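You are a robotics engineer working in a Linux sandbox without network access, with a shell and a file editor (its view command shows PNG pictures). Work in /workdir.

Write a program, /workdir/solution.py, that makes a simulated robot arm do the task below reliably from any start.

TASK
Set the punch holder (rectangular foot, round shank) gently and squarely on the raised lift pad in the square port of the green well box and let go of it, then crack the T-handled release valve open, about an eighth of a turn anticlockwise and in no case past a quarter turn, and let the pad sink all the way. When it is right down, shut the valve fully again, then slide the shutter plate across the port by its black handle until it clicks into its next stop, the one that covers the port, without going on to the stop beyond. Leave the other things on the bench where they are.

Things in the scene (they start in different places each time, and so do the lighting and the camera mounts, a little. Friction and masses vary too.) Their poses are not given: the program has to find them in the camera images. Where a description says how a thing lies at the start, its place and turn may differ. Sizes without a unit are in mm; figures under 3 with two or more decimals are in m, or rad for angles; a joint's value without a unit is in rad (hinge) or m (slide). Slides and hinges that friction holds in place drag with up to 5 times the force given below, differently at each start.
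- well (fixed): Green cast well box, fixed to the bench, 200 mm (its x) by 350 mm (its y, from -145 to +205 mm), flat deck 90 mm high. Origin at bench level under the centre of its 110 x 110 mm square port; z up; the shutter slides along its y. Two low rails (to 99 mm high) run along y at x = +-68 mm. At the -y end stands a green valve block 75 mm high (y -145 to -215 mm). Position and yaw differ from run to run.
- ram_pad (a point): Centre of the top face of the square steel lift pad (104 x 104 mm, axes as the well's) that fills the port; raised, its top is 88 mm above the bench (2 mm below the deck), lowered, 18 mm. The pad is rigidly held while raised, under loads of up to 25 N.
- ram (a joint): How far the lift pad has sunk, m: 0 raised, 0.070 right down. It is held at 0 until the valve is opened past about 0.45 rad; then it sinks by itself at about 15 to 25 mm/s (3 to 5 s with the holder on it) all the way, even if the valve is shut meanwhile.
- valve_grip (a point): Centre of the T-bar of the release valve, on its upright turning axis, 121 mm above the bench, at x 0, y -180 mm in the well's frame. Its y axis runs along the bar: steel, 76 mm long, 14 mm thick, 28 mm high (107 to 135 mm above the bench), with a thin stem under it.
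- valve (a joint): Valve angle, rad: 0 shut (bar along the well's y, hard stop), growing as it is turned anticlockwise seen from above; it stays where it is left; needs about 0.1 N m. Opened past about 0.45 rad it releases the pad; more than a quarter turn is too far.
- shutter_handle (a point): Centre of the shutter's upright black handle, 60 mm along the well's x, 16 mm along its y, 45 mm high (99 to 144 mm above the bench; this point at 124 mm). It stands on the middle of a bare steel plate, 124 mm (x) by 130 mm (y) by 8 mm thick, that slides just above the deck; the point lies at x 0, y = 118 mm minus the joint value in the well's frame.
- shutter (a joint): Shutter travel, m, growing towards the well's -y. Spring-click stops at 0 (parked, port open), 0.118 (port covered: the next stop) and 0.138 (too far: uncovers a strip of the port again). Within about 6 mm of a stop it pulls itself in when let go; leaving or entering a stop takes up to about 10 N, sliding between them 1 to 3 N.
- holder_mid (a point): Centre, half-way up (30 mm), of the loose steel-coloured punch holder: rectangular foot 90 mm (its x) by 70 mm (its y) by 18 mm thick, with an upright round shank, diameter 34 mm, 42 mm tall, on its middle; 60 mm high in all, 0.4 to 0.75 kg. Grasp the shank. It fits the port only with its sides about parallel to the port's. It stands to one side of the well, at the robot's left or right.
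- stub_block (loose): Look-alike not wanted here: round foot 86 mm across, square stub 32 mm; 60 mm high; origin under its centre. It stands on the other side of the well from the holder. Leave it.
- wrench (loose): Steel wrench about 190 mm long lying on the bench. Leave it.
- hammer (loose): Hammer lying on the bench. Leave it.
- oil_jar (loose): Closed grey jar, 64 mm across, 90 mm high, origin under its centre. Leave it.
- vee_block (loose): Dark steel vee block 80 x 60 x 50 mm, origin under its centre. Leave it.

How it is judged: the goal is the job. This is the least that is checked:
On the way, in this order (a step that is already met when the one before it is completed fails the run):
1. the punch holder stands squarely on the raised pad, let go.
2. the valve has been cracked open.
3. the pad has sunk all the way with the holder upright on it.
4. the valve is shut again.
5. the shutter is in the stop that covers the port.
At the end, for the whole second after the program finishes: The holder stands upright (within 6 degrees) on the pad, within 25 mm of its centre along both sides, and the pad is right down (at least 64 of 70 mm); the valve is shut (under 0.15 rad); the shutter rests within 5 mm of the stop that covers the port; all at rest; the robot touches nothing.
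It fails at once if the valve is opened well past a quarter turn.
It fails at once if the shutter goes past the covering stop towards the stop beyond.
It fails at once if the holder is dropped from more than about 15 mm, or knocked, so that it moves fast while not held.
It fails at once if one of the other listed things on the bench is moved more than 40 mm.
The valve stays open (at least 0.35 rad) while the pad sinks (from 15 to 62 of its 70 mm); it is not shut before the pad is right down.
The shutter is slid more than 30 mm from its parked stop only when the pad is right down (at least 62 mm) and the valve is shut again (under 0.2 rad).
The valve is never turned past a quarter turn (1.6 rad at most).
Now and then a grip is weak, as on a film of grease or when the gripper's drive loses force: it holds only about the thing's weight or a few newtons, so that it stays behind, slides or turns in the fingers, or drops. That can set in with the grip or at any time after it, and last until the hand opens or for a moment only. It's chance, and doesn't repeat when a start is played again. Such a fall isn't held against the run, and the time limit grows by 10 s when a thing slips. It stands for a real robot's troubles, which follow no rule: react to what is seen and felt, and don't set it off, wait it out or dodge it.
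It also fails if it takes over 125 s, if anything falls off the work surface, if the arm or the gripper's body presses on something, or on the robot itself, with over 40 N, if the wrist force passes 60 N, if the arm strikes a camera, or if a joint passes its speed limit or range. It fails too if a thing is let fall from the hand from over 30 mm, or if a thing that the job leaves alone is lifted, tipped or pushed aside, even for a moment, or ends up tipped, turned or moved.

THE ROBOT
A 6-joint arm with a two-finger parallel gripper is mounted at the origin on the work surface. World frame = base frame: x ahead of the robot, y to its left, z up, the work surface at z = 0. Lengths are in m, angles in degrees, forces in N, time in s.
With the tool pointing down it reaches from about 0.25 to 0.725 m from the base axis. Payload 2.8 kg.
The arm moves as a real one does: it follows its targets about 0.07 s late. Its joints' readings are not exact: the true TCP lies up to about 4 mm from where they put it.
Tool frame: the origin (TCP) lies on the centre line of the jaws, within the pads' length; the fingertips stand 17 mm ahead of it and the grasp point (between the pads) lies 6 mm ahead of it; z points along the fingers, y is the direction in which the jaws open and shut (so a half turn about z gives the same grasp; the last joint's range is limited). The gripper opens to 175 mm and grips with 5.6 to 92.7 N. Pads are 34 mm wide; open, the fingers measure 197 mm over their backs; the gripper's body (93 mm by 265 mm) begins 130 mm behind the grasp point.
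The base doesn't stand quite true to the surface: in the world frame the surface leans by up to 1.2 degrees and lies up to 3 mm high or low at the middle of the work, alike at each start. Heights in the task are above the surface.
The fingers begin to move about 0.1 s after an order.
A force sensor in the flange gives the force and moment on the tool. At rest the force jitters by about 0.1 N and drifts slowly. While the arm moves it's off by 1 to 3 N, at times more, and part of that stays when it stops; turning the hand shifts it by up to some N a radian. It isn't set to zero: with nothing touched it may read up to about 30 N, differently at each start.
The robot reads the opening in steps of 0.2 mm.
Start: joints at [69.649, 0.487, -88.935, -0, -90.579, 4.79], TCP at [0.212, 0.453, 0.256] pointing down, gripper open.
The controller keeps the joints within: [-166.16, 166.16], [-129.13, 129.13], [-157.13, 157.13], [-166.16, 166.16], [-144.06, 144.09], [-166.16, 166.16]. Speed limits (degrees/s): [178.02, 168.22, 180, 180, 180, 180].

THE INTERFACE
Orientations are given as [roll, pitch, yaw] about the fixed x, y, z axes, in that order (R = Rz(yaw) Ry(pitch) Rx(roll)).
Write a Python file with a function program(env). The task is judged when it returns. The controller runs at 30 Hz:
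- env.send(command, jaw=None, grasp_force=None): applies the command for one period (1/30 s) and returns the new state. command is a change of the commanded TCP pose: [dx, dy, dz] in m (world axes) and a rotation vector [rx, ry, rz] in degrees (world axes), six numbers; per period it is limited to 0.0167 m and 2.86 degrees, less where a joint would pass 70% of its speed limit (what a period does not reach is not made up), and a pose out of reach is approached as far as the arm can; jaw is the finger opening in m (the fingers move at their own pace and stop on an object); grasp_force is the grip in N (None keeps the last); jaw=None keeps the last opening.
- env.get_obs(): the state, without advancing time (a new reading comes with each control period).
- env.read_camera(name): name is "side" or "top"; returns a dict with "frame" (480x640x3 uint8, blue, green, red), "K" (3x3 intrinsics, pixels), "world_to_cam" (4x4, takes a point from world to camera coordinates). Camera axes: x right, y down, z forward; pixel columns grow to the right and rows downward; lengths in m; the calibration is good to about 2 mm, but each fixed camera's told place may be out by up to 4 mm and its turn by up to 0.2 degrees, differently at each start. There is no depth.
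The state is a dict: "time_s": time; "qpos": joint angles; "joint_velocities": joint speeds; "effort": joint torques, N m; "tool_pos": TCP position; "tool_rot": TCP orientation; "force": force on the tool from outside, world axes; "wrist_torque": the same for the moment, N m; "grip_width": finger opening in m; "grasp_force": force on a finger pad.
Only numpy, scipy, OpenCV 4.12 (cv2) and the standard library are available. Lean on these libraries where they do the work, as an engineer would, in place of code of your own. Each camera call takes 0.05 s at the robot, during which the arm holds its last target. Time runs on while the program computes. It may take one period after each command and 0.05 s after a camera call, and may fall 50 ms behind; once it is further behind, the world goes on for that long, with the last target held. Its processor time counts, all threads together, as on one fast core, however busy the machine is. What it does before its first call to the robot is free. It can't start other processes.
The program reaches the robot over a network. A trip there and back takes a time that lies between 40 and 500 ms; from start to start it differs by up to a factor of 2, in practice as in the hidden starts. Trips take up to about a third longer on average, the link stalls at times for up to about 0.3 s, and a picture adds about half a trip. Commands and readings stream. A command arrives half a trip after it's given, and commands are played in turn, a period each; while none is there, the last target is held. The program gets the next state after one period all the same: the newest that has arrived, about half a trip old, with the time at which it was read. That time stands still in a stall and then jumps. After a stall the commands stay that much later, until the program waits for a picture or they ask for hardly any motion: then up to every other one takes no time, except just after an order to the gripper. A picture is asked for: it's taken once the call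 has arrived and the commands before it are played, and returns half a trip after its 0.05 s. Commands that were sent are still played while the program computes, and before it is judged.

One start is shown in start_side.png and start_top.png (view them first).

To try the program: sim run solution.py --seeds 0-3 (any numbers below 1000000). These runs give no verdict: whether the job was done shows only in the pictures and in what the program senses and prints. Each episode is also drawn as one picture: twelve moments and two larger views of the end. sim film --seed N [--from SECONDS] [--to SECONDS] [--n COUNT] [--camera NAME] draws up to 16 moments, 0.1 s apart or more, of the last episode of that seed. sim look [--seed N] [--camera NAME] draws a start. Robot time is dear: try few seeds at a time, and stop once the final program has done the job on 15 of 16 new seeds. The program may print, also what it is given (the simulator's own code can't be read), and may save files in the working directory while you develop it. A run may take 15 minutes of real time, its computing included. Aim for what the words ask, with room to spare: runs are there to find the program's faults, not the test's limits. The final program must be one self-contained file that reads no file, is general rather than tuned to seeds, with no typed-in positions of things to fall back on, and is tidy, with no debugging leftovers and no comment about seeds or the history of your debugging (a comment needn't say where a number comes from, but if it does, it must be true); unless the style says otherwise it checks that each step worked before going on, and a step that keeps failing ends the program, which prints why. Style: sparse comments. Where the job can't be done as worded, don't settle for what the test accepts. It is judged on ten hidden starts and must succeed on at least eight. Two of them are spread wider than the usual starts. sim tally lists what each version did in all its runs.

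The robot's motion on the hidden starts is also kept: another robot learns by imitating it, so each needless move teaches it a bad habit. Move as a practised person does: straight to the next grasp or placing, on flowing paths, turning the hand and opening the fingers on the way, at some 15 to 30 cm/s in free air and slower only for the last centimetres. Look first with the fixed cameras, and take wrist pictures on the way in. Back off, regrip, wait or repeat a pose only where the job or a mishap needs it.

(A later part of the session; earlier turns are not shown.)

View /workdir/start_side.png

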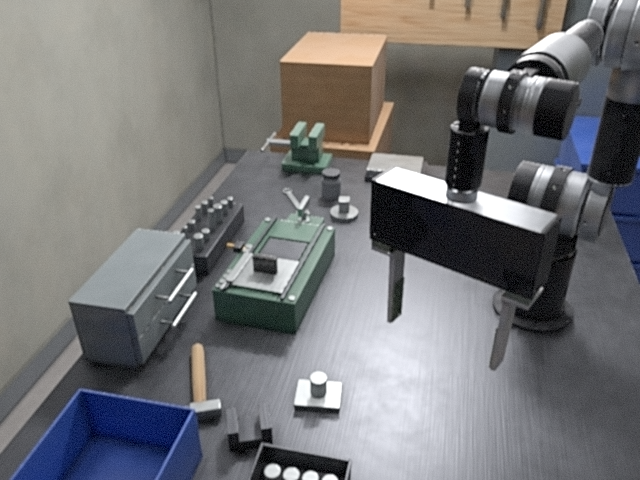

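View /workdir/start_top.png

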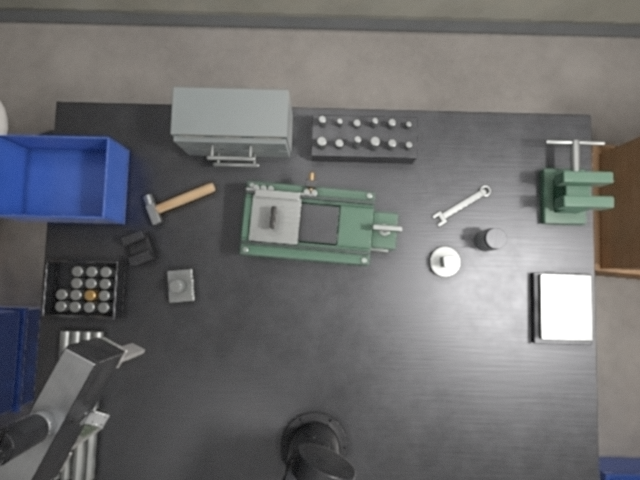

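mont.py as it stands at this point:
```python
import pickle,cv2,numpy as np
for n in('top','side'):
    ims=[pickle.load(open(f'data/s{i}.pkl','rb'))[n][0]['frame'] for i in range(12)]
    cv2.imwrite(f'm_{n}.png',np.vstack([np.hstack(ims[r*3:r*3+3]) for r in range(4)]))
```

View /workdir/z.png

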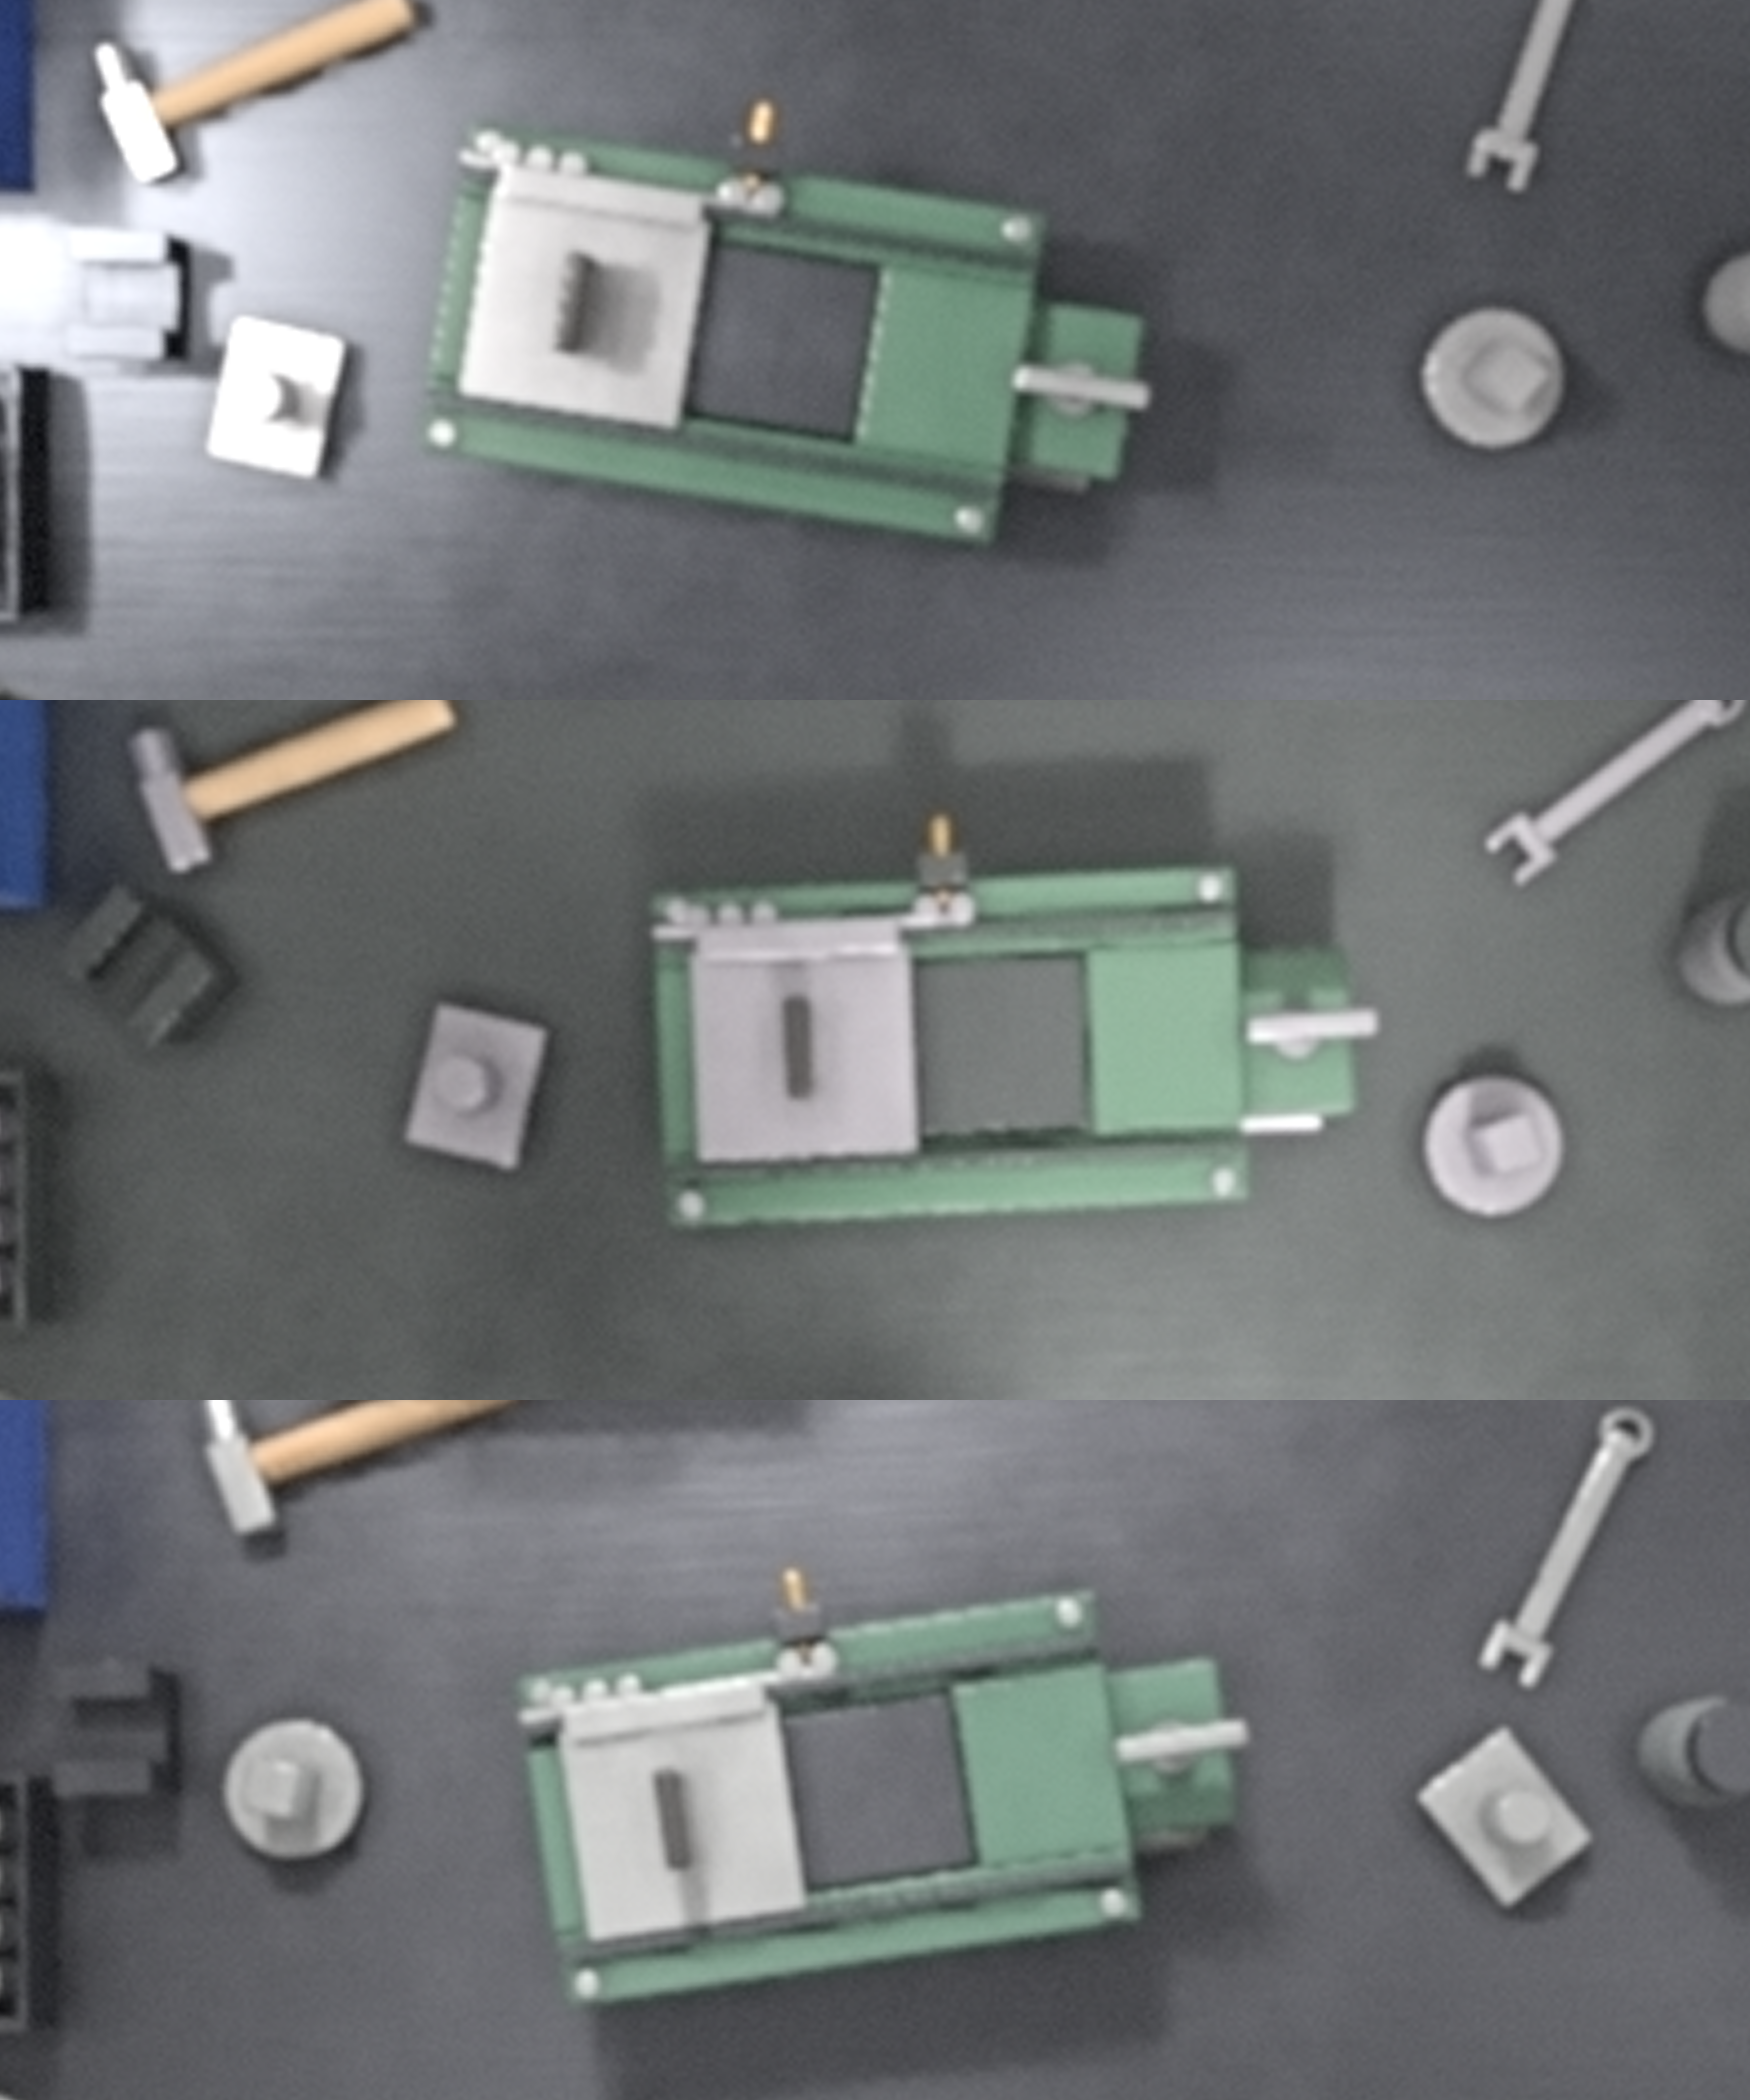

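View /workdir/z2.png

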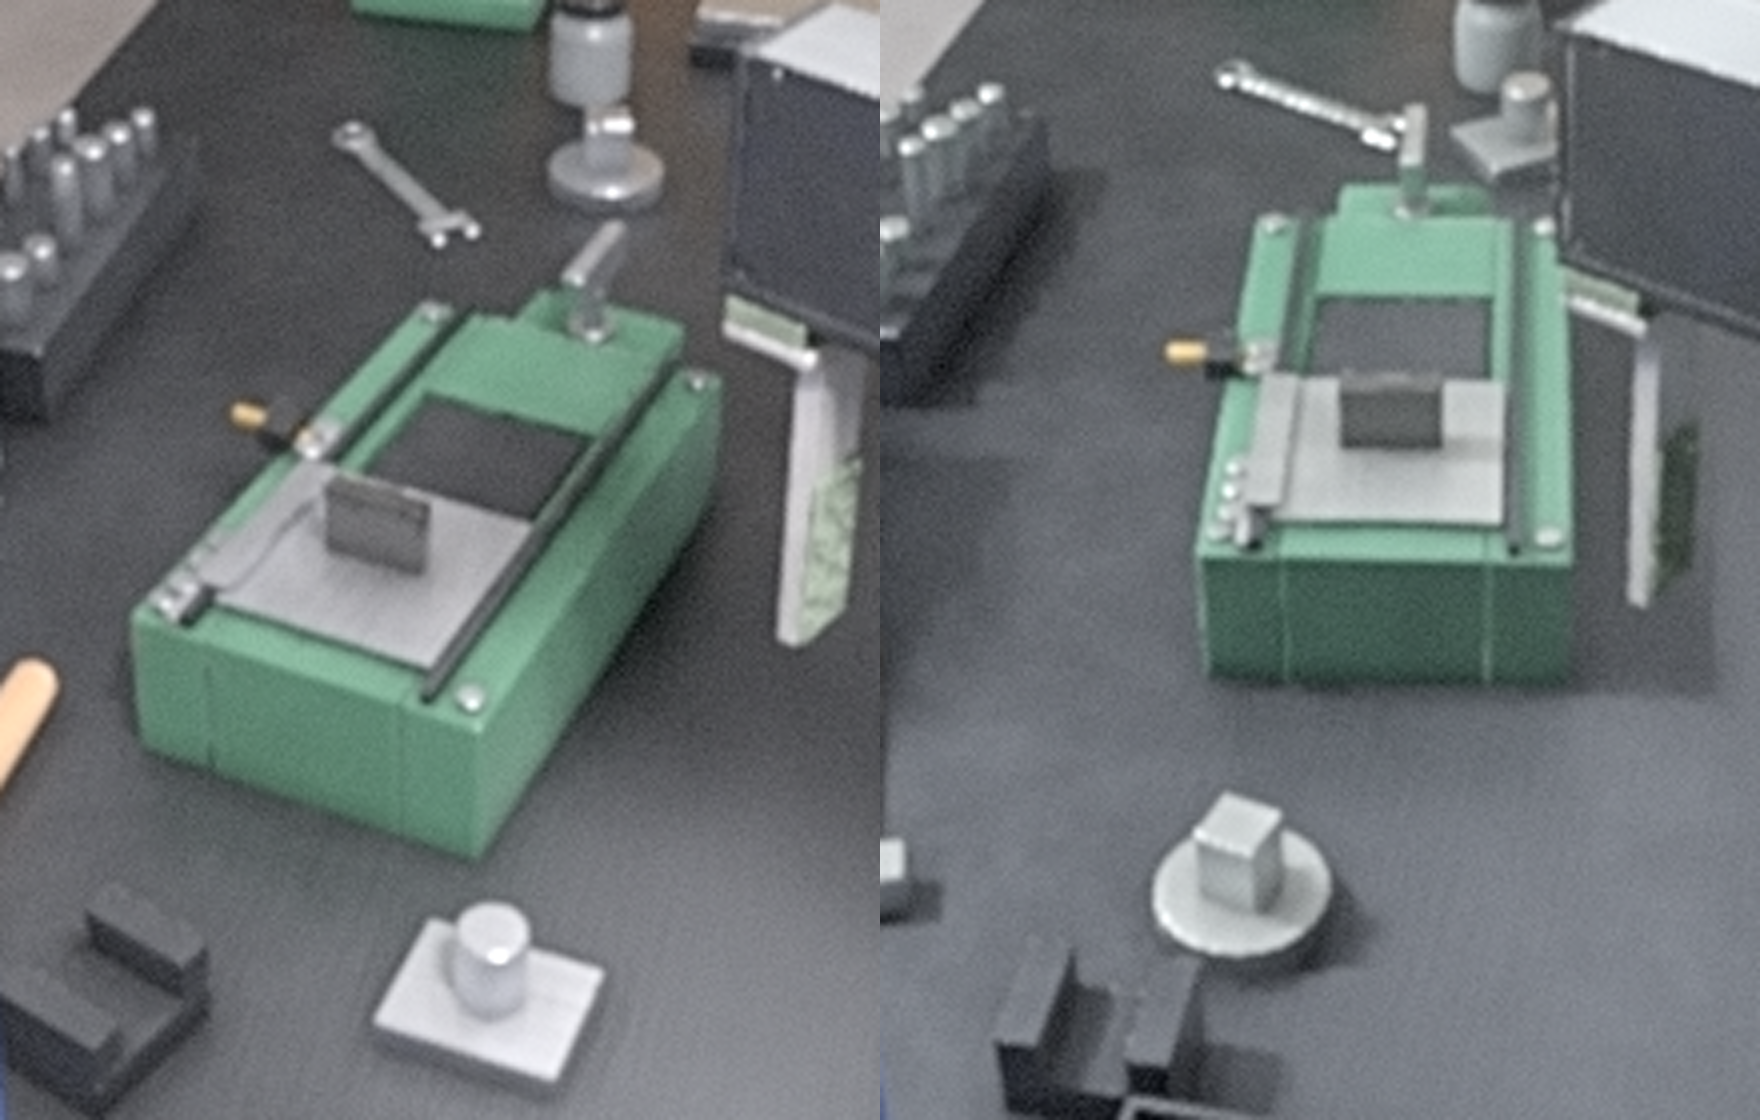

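```bash
cd /workdir; cat > vis.py <<'E'
import cv2
import numpy as np
from scipy.ndimage import map_coordinates
from scipy.optimize import least_squares
from scipy.spatial.transform import Rotation

cv2.setNumThreads(1)
BENCH = np.eye(4)

def rot_z(a):
    c, s = np.cos(a), np.sin(a)
    return np.array([[c, -s, 0], [s, c, 0], [0, 0, 1]])

def place(pose, pts):
    return np.asarray(pts, float) @ rot_z(pose[3]).T + pose[:3]

class View:
    def __init__(self, shot, shift=(0,0)):
        self.frame = shot["frame"]
        T = shot["world_to_cam"] @ BENCH
        self.P = shot["K"] @ T[:3]
        self.eye = np.linalg.inv(T)[:3, 3]
        self.f = shot["K"][0,0]
        self.shift=np.array(shift,float)
        img = cv2.GaussianBlur(self.frame.astype(np.float32), (0, 0), 0.7)
        self.grey = img.mean(2)
        b,g,r=cv2.split(img)
        self.green = (g-np.maximum(b,r))/(g+15)
    def project(self, pts):
        h = pts @ self.P[:, :3].T + self.P[:, 3]
        return h[..., :2] / h[..., 2:] + self.shift
    def ortho(self, img, z, x0, y0, size, step):
        A = np.array([[step, 0, x0], [0, step, y0], [0, 0, z], [0, 0, 1]])
        S = np.array([[1,0,self.shift[0]],[0,1,self.shift[1]],[0,0,1]])
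        return cv2.warpPerspective(img, S@self.P @ A, size, flags=cv2.INTER_LINEAR | cv2.WARP_INVERSE_MAP, borderMode=cv2.BORDER_REPLICATE)

def edges(segs, gap=5):
    out=[]
    for i,(a,b,sign) in enumerate(segs):
        a,b=np.array(a,float),np.array(b,float)
        n=max(2,int(np.linalg.norm(b-a)/gap))
        t=(b-a)/np.linalg.norm(b-a)
        for s in (np.arange(n)+.5)/n: out.append([*(a+s*(b-a))/1e3,*t,sign,i])
    return np.array(out)

# sign +1: brighter on the left of a->b seen from above
WELL=edges([
 ((-100,195,90),(-100,-135,90),1),
 ((100,-135,90),(100,15,90),1),((100,70,90),(100,130,90),1),
 ((-95,-145,90),(-55,-145,90),1),((55,-145,90),(95,-145,90),1),
 ((55,205,90),(-95,205,90),1),
 ((48,-55,90),(-48,-55,90),1),
 ((-55,53,99),(48,53,99),1),
 ((48,183,99),(-55,183,99),1),
 ((-62,178,99),(-62,58,99),1),
 ((7,-214,135),(7,-146,135),1),((-7,-146,135),(-7,-214,135),1),
 ((-26,126,144),(26,126,144),1),((26,110,144),(-26,110,144),1),
])

def match(view, pose, model, reach):
    p=place(pose,model[:,:3]); t=model[:,3:6]@rot_z(pose[3]).T
    uv=view.project(p); d=view.project(p+1e-3*t)-uv
    d/=np.linalg.norm(d,axis=1,keepdims=True)
    n=np.c_[d[:,1],-d[:,0]]
    s=np.arange(-reach-.5,reach+.51,.25)
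    q=uv[:,None]+s[None,:,None]*n[:,None]
    prof=sum(map_coordinates(view.grey,[q[...,1]+k*d[:,1:],q[...,0]+k*d[:,:1]],order=1,mode='nearest') for k in(-1,0,1))/3
    g=(prof[:,4:]-prof[:,:-4])
    sg=model[:,6:7]
    g=np.where(sg==0,abs(g),g*sg); s=s[2:-2]
    k=g.argmax(1); peak=g.max(1)
    w=np.clip(g-.7*peak[:,None],0,None)*(abs(s[None]-s[k][:,None])<1.6)+1e-9
    off=(w*s).sum(1)/w.sum(1)
    wt=np.clip(peak/(.05*prof.mean(1)+2)-.3,0,1)*(k>0)*(k<len(s)-1)
    return uv+off[:,None]*n,n,wt

def fit(view,pose,model,reaches=(4,2.5,2)):
    pose=np.array(pose,float)
    for r in reaches:
        q,n,w=match(view,pose,model,r)
        def res(v):
            return w*((view.project(place([v[0],v[1],pose[2],v[2]],model[:,:3]))-q)*n).sum(1)
        v=least_squares(res,pose[[0,1,3]],loss='soft_l1',f_scale=.3,x_scale=[.001,.001,.01]).x
        pose[[0,1,3]]=v
    return pose,res(v)/np.maximum(w,1e-9),w

def coarse_well(top):
    step=.004
    g=np.clip(top.ortho(top.green,.09,0.1,-.6,(200,300),step)/.12,0,1)
    best=(-1,)
    yy,xx=(np.mgrid[-65:66,-65:66]*step*1e3)
    for a in np.radians(np.arange(-180,180,4)):
        x=xx*np.cos(a)+yy*np.sin(a); y=-xx*np.sin(a)+yy*np.cos(a)
        t=((abs(x)<100)&(abs(y-30)<175)|(abs(x)<50)&(abs(y+180)<35))&~((abs(x)<60)&(y>-55)&(y<183))
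        _,s,_,loc=cv2.minMaxLoc(cv2.matchTemplate(g,t.astype(np.float32),cv2.TM_CCOEFF_NORMED))
        if s>best[0]: best=(s,np.array([.1+(loc[0]+65)*step,-.6+(loc[1]+65)*step,0,a]))
    return best
E
cat > t1.py <<'E'
from vis import *
import pickle,time
np.set_printoptions(precision=2,suppress=True,linewidth=200)
ims=[]
for i in range(14):
    d=pickle.load(open(f'data/s{i}.pkl','rb'))
    top=View(d['top'][0]);side=View(d['side'][0])
    t=time.time();s,p=coarse_well(top);t=time.time()-t
    p2,r,w=fit(top,p,WELL)
    print(i,round(s,2),round(t,2),p2*[1e3,1e3,1e3,57.3],np.array([np.median(r[(WELL[:,7]==k)&(w>.3)]) for k in range(14)]))
    if i<4:
      for v in(top,side):
        uv=v.project(place(p2,WELL[:,:3]));c=uv.mean(0).astype(int)-[100,80]
        im=cv2.resize(v.frame[c[1]:c[1]+160,c[0]:c[0]+200],None,fx=5,fy=5,interpolation=cv2.INTER_CUBIC)
        for u in uv: cv2.circle(im,tuple(((u-c+.5)*5).astype(int)),1,(0,0,255),-1)
        ims.append(im)
cv2.imwrite('z.png',np.vstack([np.hstack(ims[k:k+2]) for k in(0,4,6)]))
E
python3 t1.py 2>/dev/null
```

View /workdir/z.png

```text
0 0.85 0.43 [514.1  118.74   0.   -11.35] [-0.17 -0.14 -0.06  0.11 -0.05 -0.04  0.23  0.14  0.15 -0.01 -0.12 -0.39  0.57 -1.03]
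1 0.87 0.45 [494.84  32.61   0.    -6.52] [-0.13 -0.19 -0.04 -0.8  -0.56  0.09  0.23  0.13 -0.01 -0.11 -0.09 -0.67  0.44 -0.17]
2 0.84 0.44 [516.26  81.93   0.    -9.33] [-0.28 -0.19 -0.66  0.03 -0.16  0.33  0.56  0.46  0.17  0.21 -0.37 -0.08  1.28 -1.35]
3 0.84 0.45 [450.89   8.35   0.    -7.32] [-0.12 -0.04 -0.17 -0.32 -0.32  0.2   0.27  0.31 -0.06  0.13 -0.84 -0.1   0.48 -1.21]
4 0.82 0.44 [513.51 -50.54   0.     2.57] [-0.06 -0.01 -0.11 -0.32 -0.5  -0.01  0.18  0.06 -0.15 -0.   -0.29 -0.1   0.11 -0.05]
5 0.84 0.44 [ 534.74 -120.97    0.     -6.03] [-0.07 -0.07 -0.11 -0.41 -0.25  0.2   0.42  0.31 -0.27  0.03 -0.57 -0.22  0.48 -0.16]
6 0.84 0.44 [500.1   82.33   0.     3.75] [-0.02  0.01  0.12 -0.38 -0.26  0.14  0.22  0.24 -0.07  0.04 -0.12  0.11  0.54  0.42]
7 0.85 0.45 [485.99  22.81   0.     8.8 ] [-0.1  -0.06 -0.16 -0.56 -1.02 -0.06  0.32  0.   -0.02  0.2  -0.13 -0.13  0.34 -0.51]
8 0.82 0.44 [641.98  77.01   0.     6.59] [ 1.22  0.47  1.09 -0.43  0.13  0.11 -0.06  0.27  0.05 -0.94  0.3  -0.27  0.16  0.38]
9 0.87 0.44 [424.79  46.97   0.     8.56] [-0.19 -0.15 -0.2  -0.14 -0.19   nan  0.66  0.26  0.12  0.07 -0.39 -0.23  0.6  -0.31]
10 0.84 0.45 [ 556.57 -106.22    0.     -8.17] [-0.14 -0.25 -0.2  -0.61 -0.61  0.15 -0.    0.05 -0.18 -0.06 -0.46 -0.66  0.18  0.05]
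11 0.85 0.41 [552.81 -81.57   0.    10.24] [-0.02  0.05 -0.01  0.11 -0.01  0.18 -0.13  0.23  0.01  0.02  0.21  0.36  0.06  0.38]
12 0.87 0.44 [520.96  88.21   0.    -9.94] [-0.12 -0.19 -0.23 -0.1   0.    0.04  0.05  0.5   0.02  0.04 -0.16 -0.45 -0.03  0.59]
13 0.87 0.45 [583.34 -51.3    0.    -5.5 ] [-0.29 -0.19 -0.33 -0.03 -0.06  0.21  0.3   0.39  0.16  0.22 -0.57 -0.37  0.74 -0.17]
```

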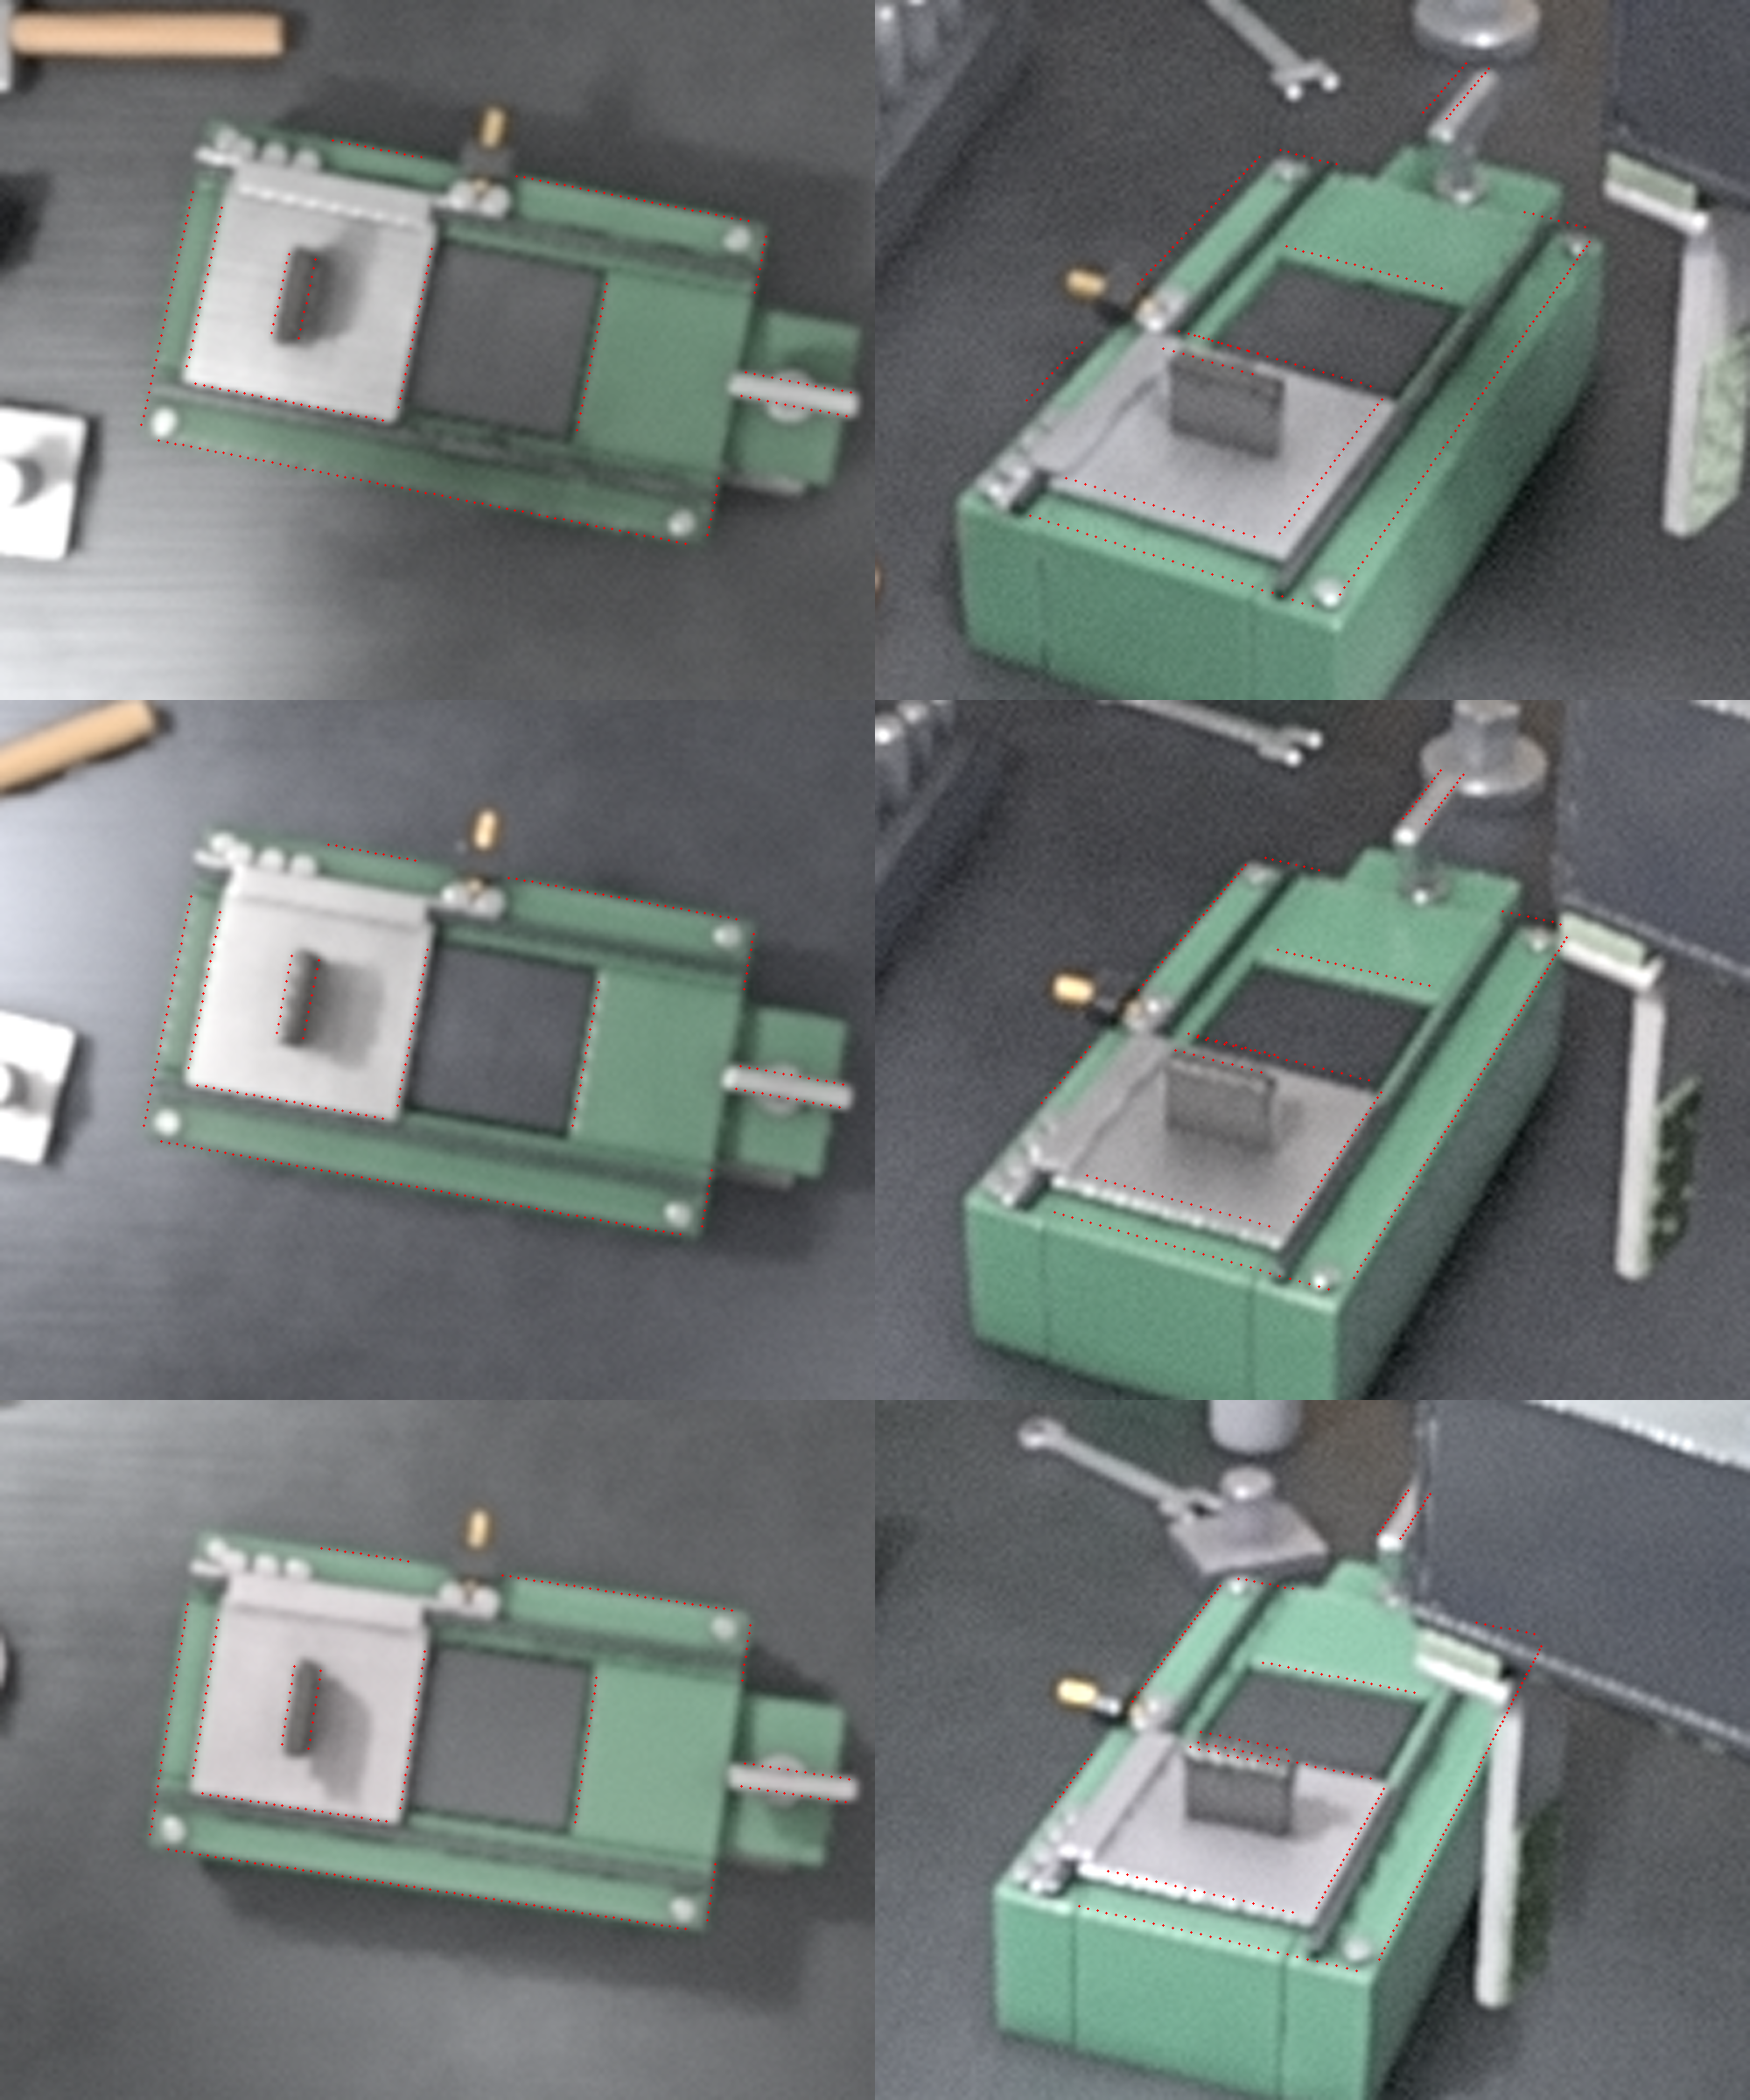

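```bash
cd /workdir; (cat vis.py; cat <<'E'
import pickle
def program(env):
    top=View(env.read_camera('top'))
    s,w=coarse_well(top); w=fit(top,w,WELL)[0]
    o=env.get_obs(); cmd=o['tool_pos'].copy(); R=Rotation.from_euler('xyz',o['tool_rot'],degrees=True)
    log=[];tag=['']
    def send(d,r=(0,0,0),**k):
        nonlocal o,cmd
        o=env.send([*d,*r],**k);cmd=cmd+d;log.append((tag[0],cmd.copy(),o))
    def go(p,yaw=None,v=.25,**k):
        nonlocal R
        d=np.array(p)-cmd; rv=np.zeros(3)
        if yaw is not None:
            R1=Rotation.from_euler('xyz',[180,0,yaw],degrees=True); rv=(R1*R.inv()).as_rotvec(degrees=True);R=R1
        n=int(max(np.linalg.norm(d)/v*1.6,np.linalg.norm(rv)/45,.3)*30)
        s=np.diff((1-np.cos(np.linspace(0,np.pi,n+1)))/2)
        for x in s: send(d*x,rv*x,**k)
    def wait(n,**k):
        for _ in range(n): send(np.zeros(3),**k)
    def touch(p,h):
        tag[0]='move'
        go([p[0],p[1],.19],0,jaw=0.0,grasp_force=30);go([p[0],p[1],h+.017+.015]);wait(12)
        f0=o['force'].copy();tag[0]='touch';L=[]
        for _ in range(200):
            send(np.array([0,0,-.007/30]));L.append((o['tool_pos'][2],o['force'][2]-f0[2]))
            if o['force'][2]-f0[2]>2:break
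        z=o['tool_pos'].copy();wait(10)
        print('touch',np.round(z,4),'surface',round(z[2]-.017-h,4),'cmd',cmd[2].round(4),'end',o['tool_pos'][2].round(4),(o['force']-f0).round(1))
        tag[0]='move';go([p[0],p[1],.19])
    for p in [(.33,.33),(.55,.22),(.65,-.22),(.33,-.4),(.33,0)]: touch(p,0)
    touch(place(w,[0,0,0]),.088)
    v=place(w,[0.004,-.18,.125]);a=np.degrees(w[3])
    tag[0]='valve'
    go([v[0],v[1],.19],a-90,jaw=.05,grasp_force=12);go(v);wait(10);wait(40,jaw=0)
    for k in range(60): send(rot_z(w[3])@[-.008/60,0,0])
    wait(10);wait(20,jaw=.05);go([v[0],v[1],.19])
    pickle.dump((w,log),open('/workdir/probe.pkl','wb'))
E
) > probe.py; sim run probe.py --seeds 4
cat > pl.py <<'E'
import pickle,numpy as np
np.set_printoptions(precision=1,suppress=True,linewidth=200)
w,log=pickle.load(open('probe.pkl','rb'))
L=[l for l in log if l[0]=='valve']
for t,c,o in L[60::2]: print(round(o['time_s'],2),c*1e3,o['tool_pos']*1e3,o['force'],o['wrist_torque'].round(2).tolist(),round(o['grip_width']*1e3,1),round(o['grasp_force'],1))
for t,c,o in log[:200:3]: print(t,round(o['time_s'],2),c*1e3,o['tool_pos']*1e3,o['force'],round(o['grip_width']*1e3,1))
E
python3 pl.py
```

```text
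seed 4: stopped at 38.23 s: the force at the wrist passed 60 N (38.23 s, 0.07 s of it while the program computed)
  peaks (forces smoothed over 0.04 s; joint_speed as a share of its limit): {'wrist_N': 60.67, 'joint_speed': 0.27}
  printed:
    touch [0.3301 0.3303 0.0135] surface -0.0035 cmd 0.0094 end 0.0135 [-9.8 -3.2 41. ]
    touch [0.5501 0.2203 0.0149] surface -0.0021 cmd 0.0119 end 0.0148 [-6.  -0.2 23.9]
    touch [ 0.6501 -0.2196  0.0178] surface 0.0008 cmd 0.015 end 0.0177 [-4.3  2.9 17.2]
    touch [ 0.3301 -0.3998  0.0178] surface 0.0008 cmd 0.0147 end 0.0177 [-3.   6.1 30.6]
seed 4 drawn, picture: /workdir/pics/film_15_4.png
1 run
Traceback (most recent call last):
  File "/workdir/pl.py", line 3, in <module>
    w,log=pickle.load(open('probe.pkl','rb'))
                      ~~~~^^^^^^^^^^^^^^^^^^
FileNotFoundError: [Errno 2] No such file or directory: 'probe.pkl'
```

View /workdir/pics/film_15_4.png

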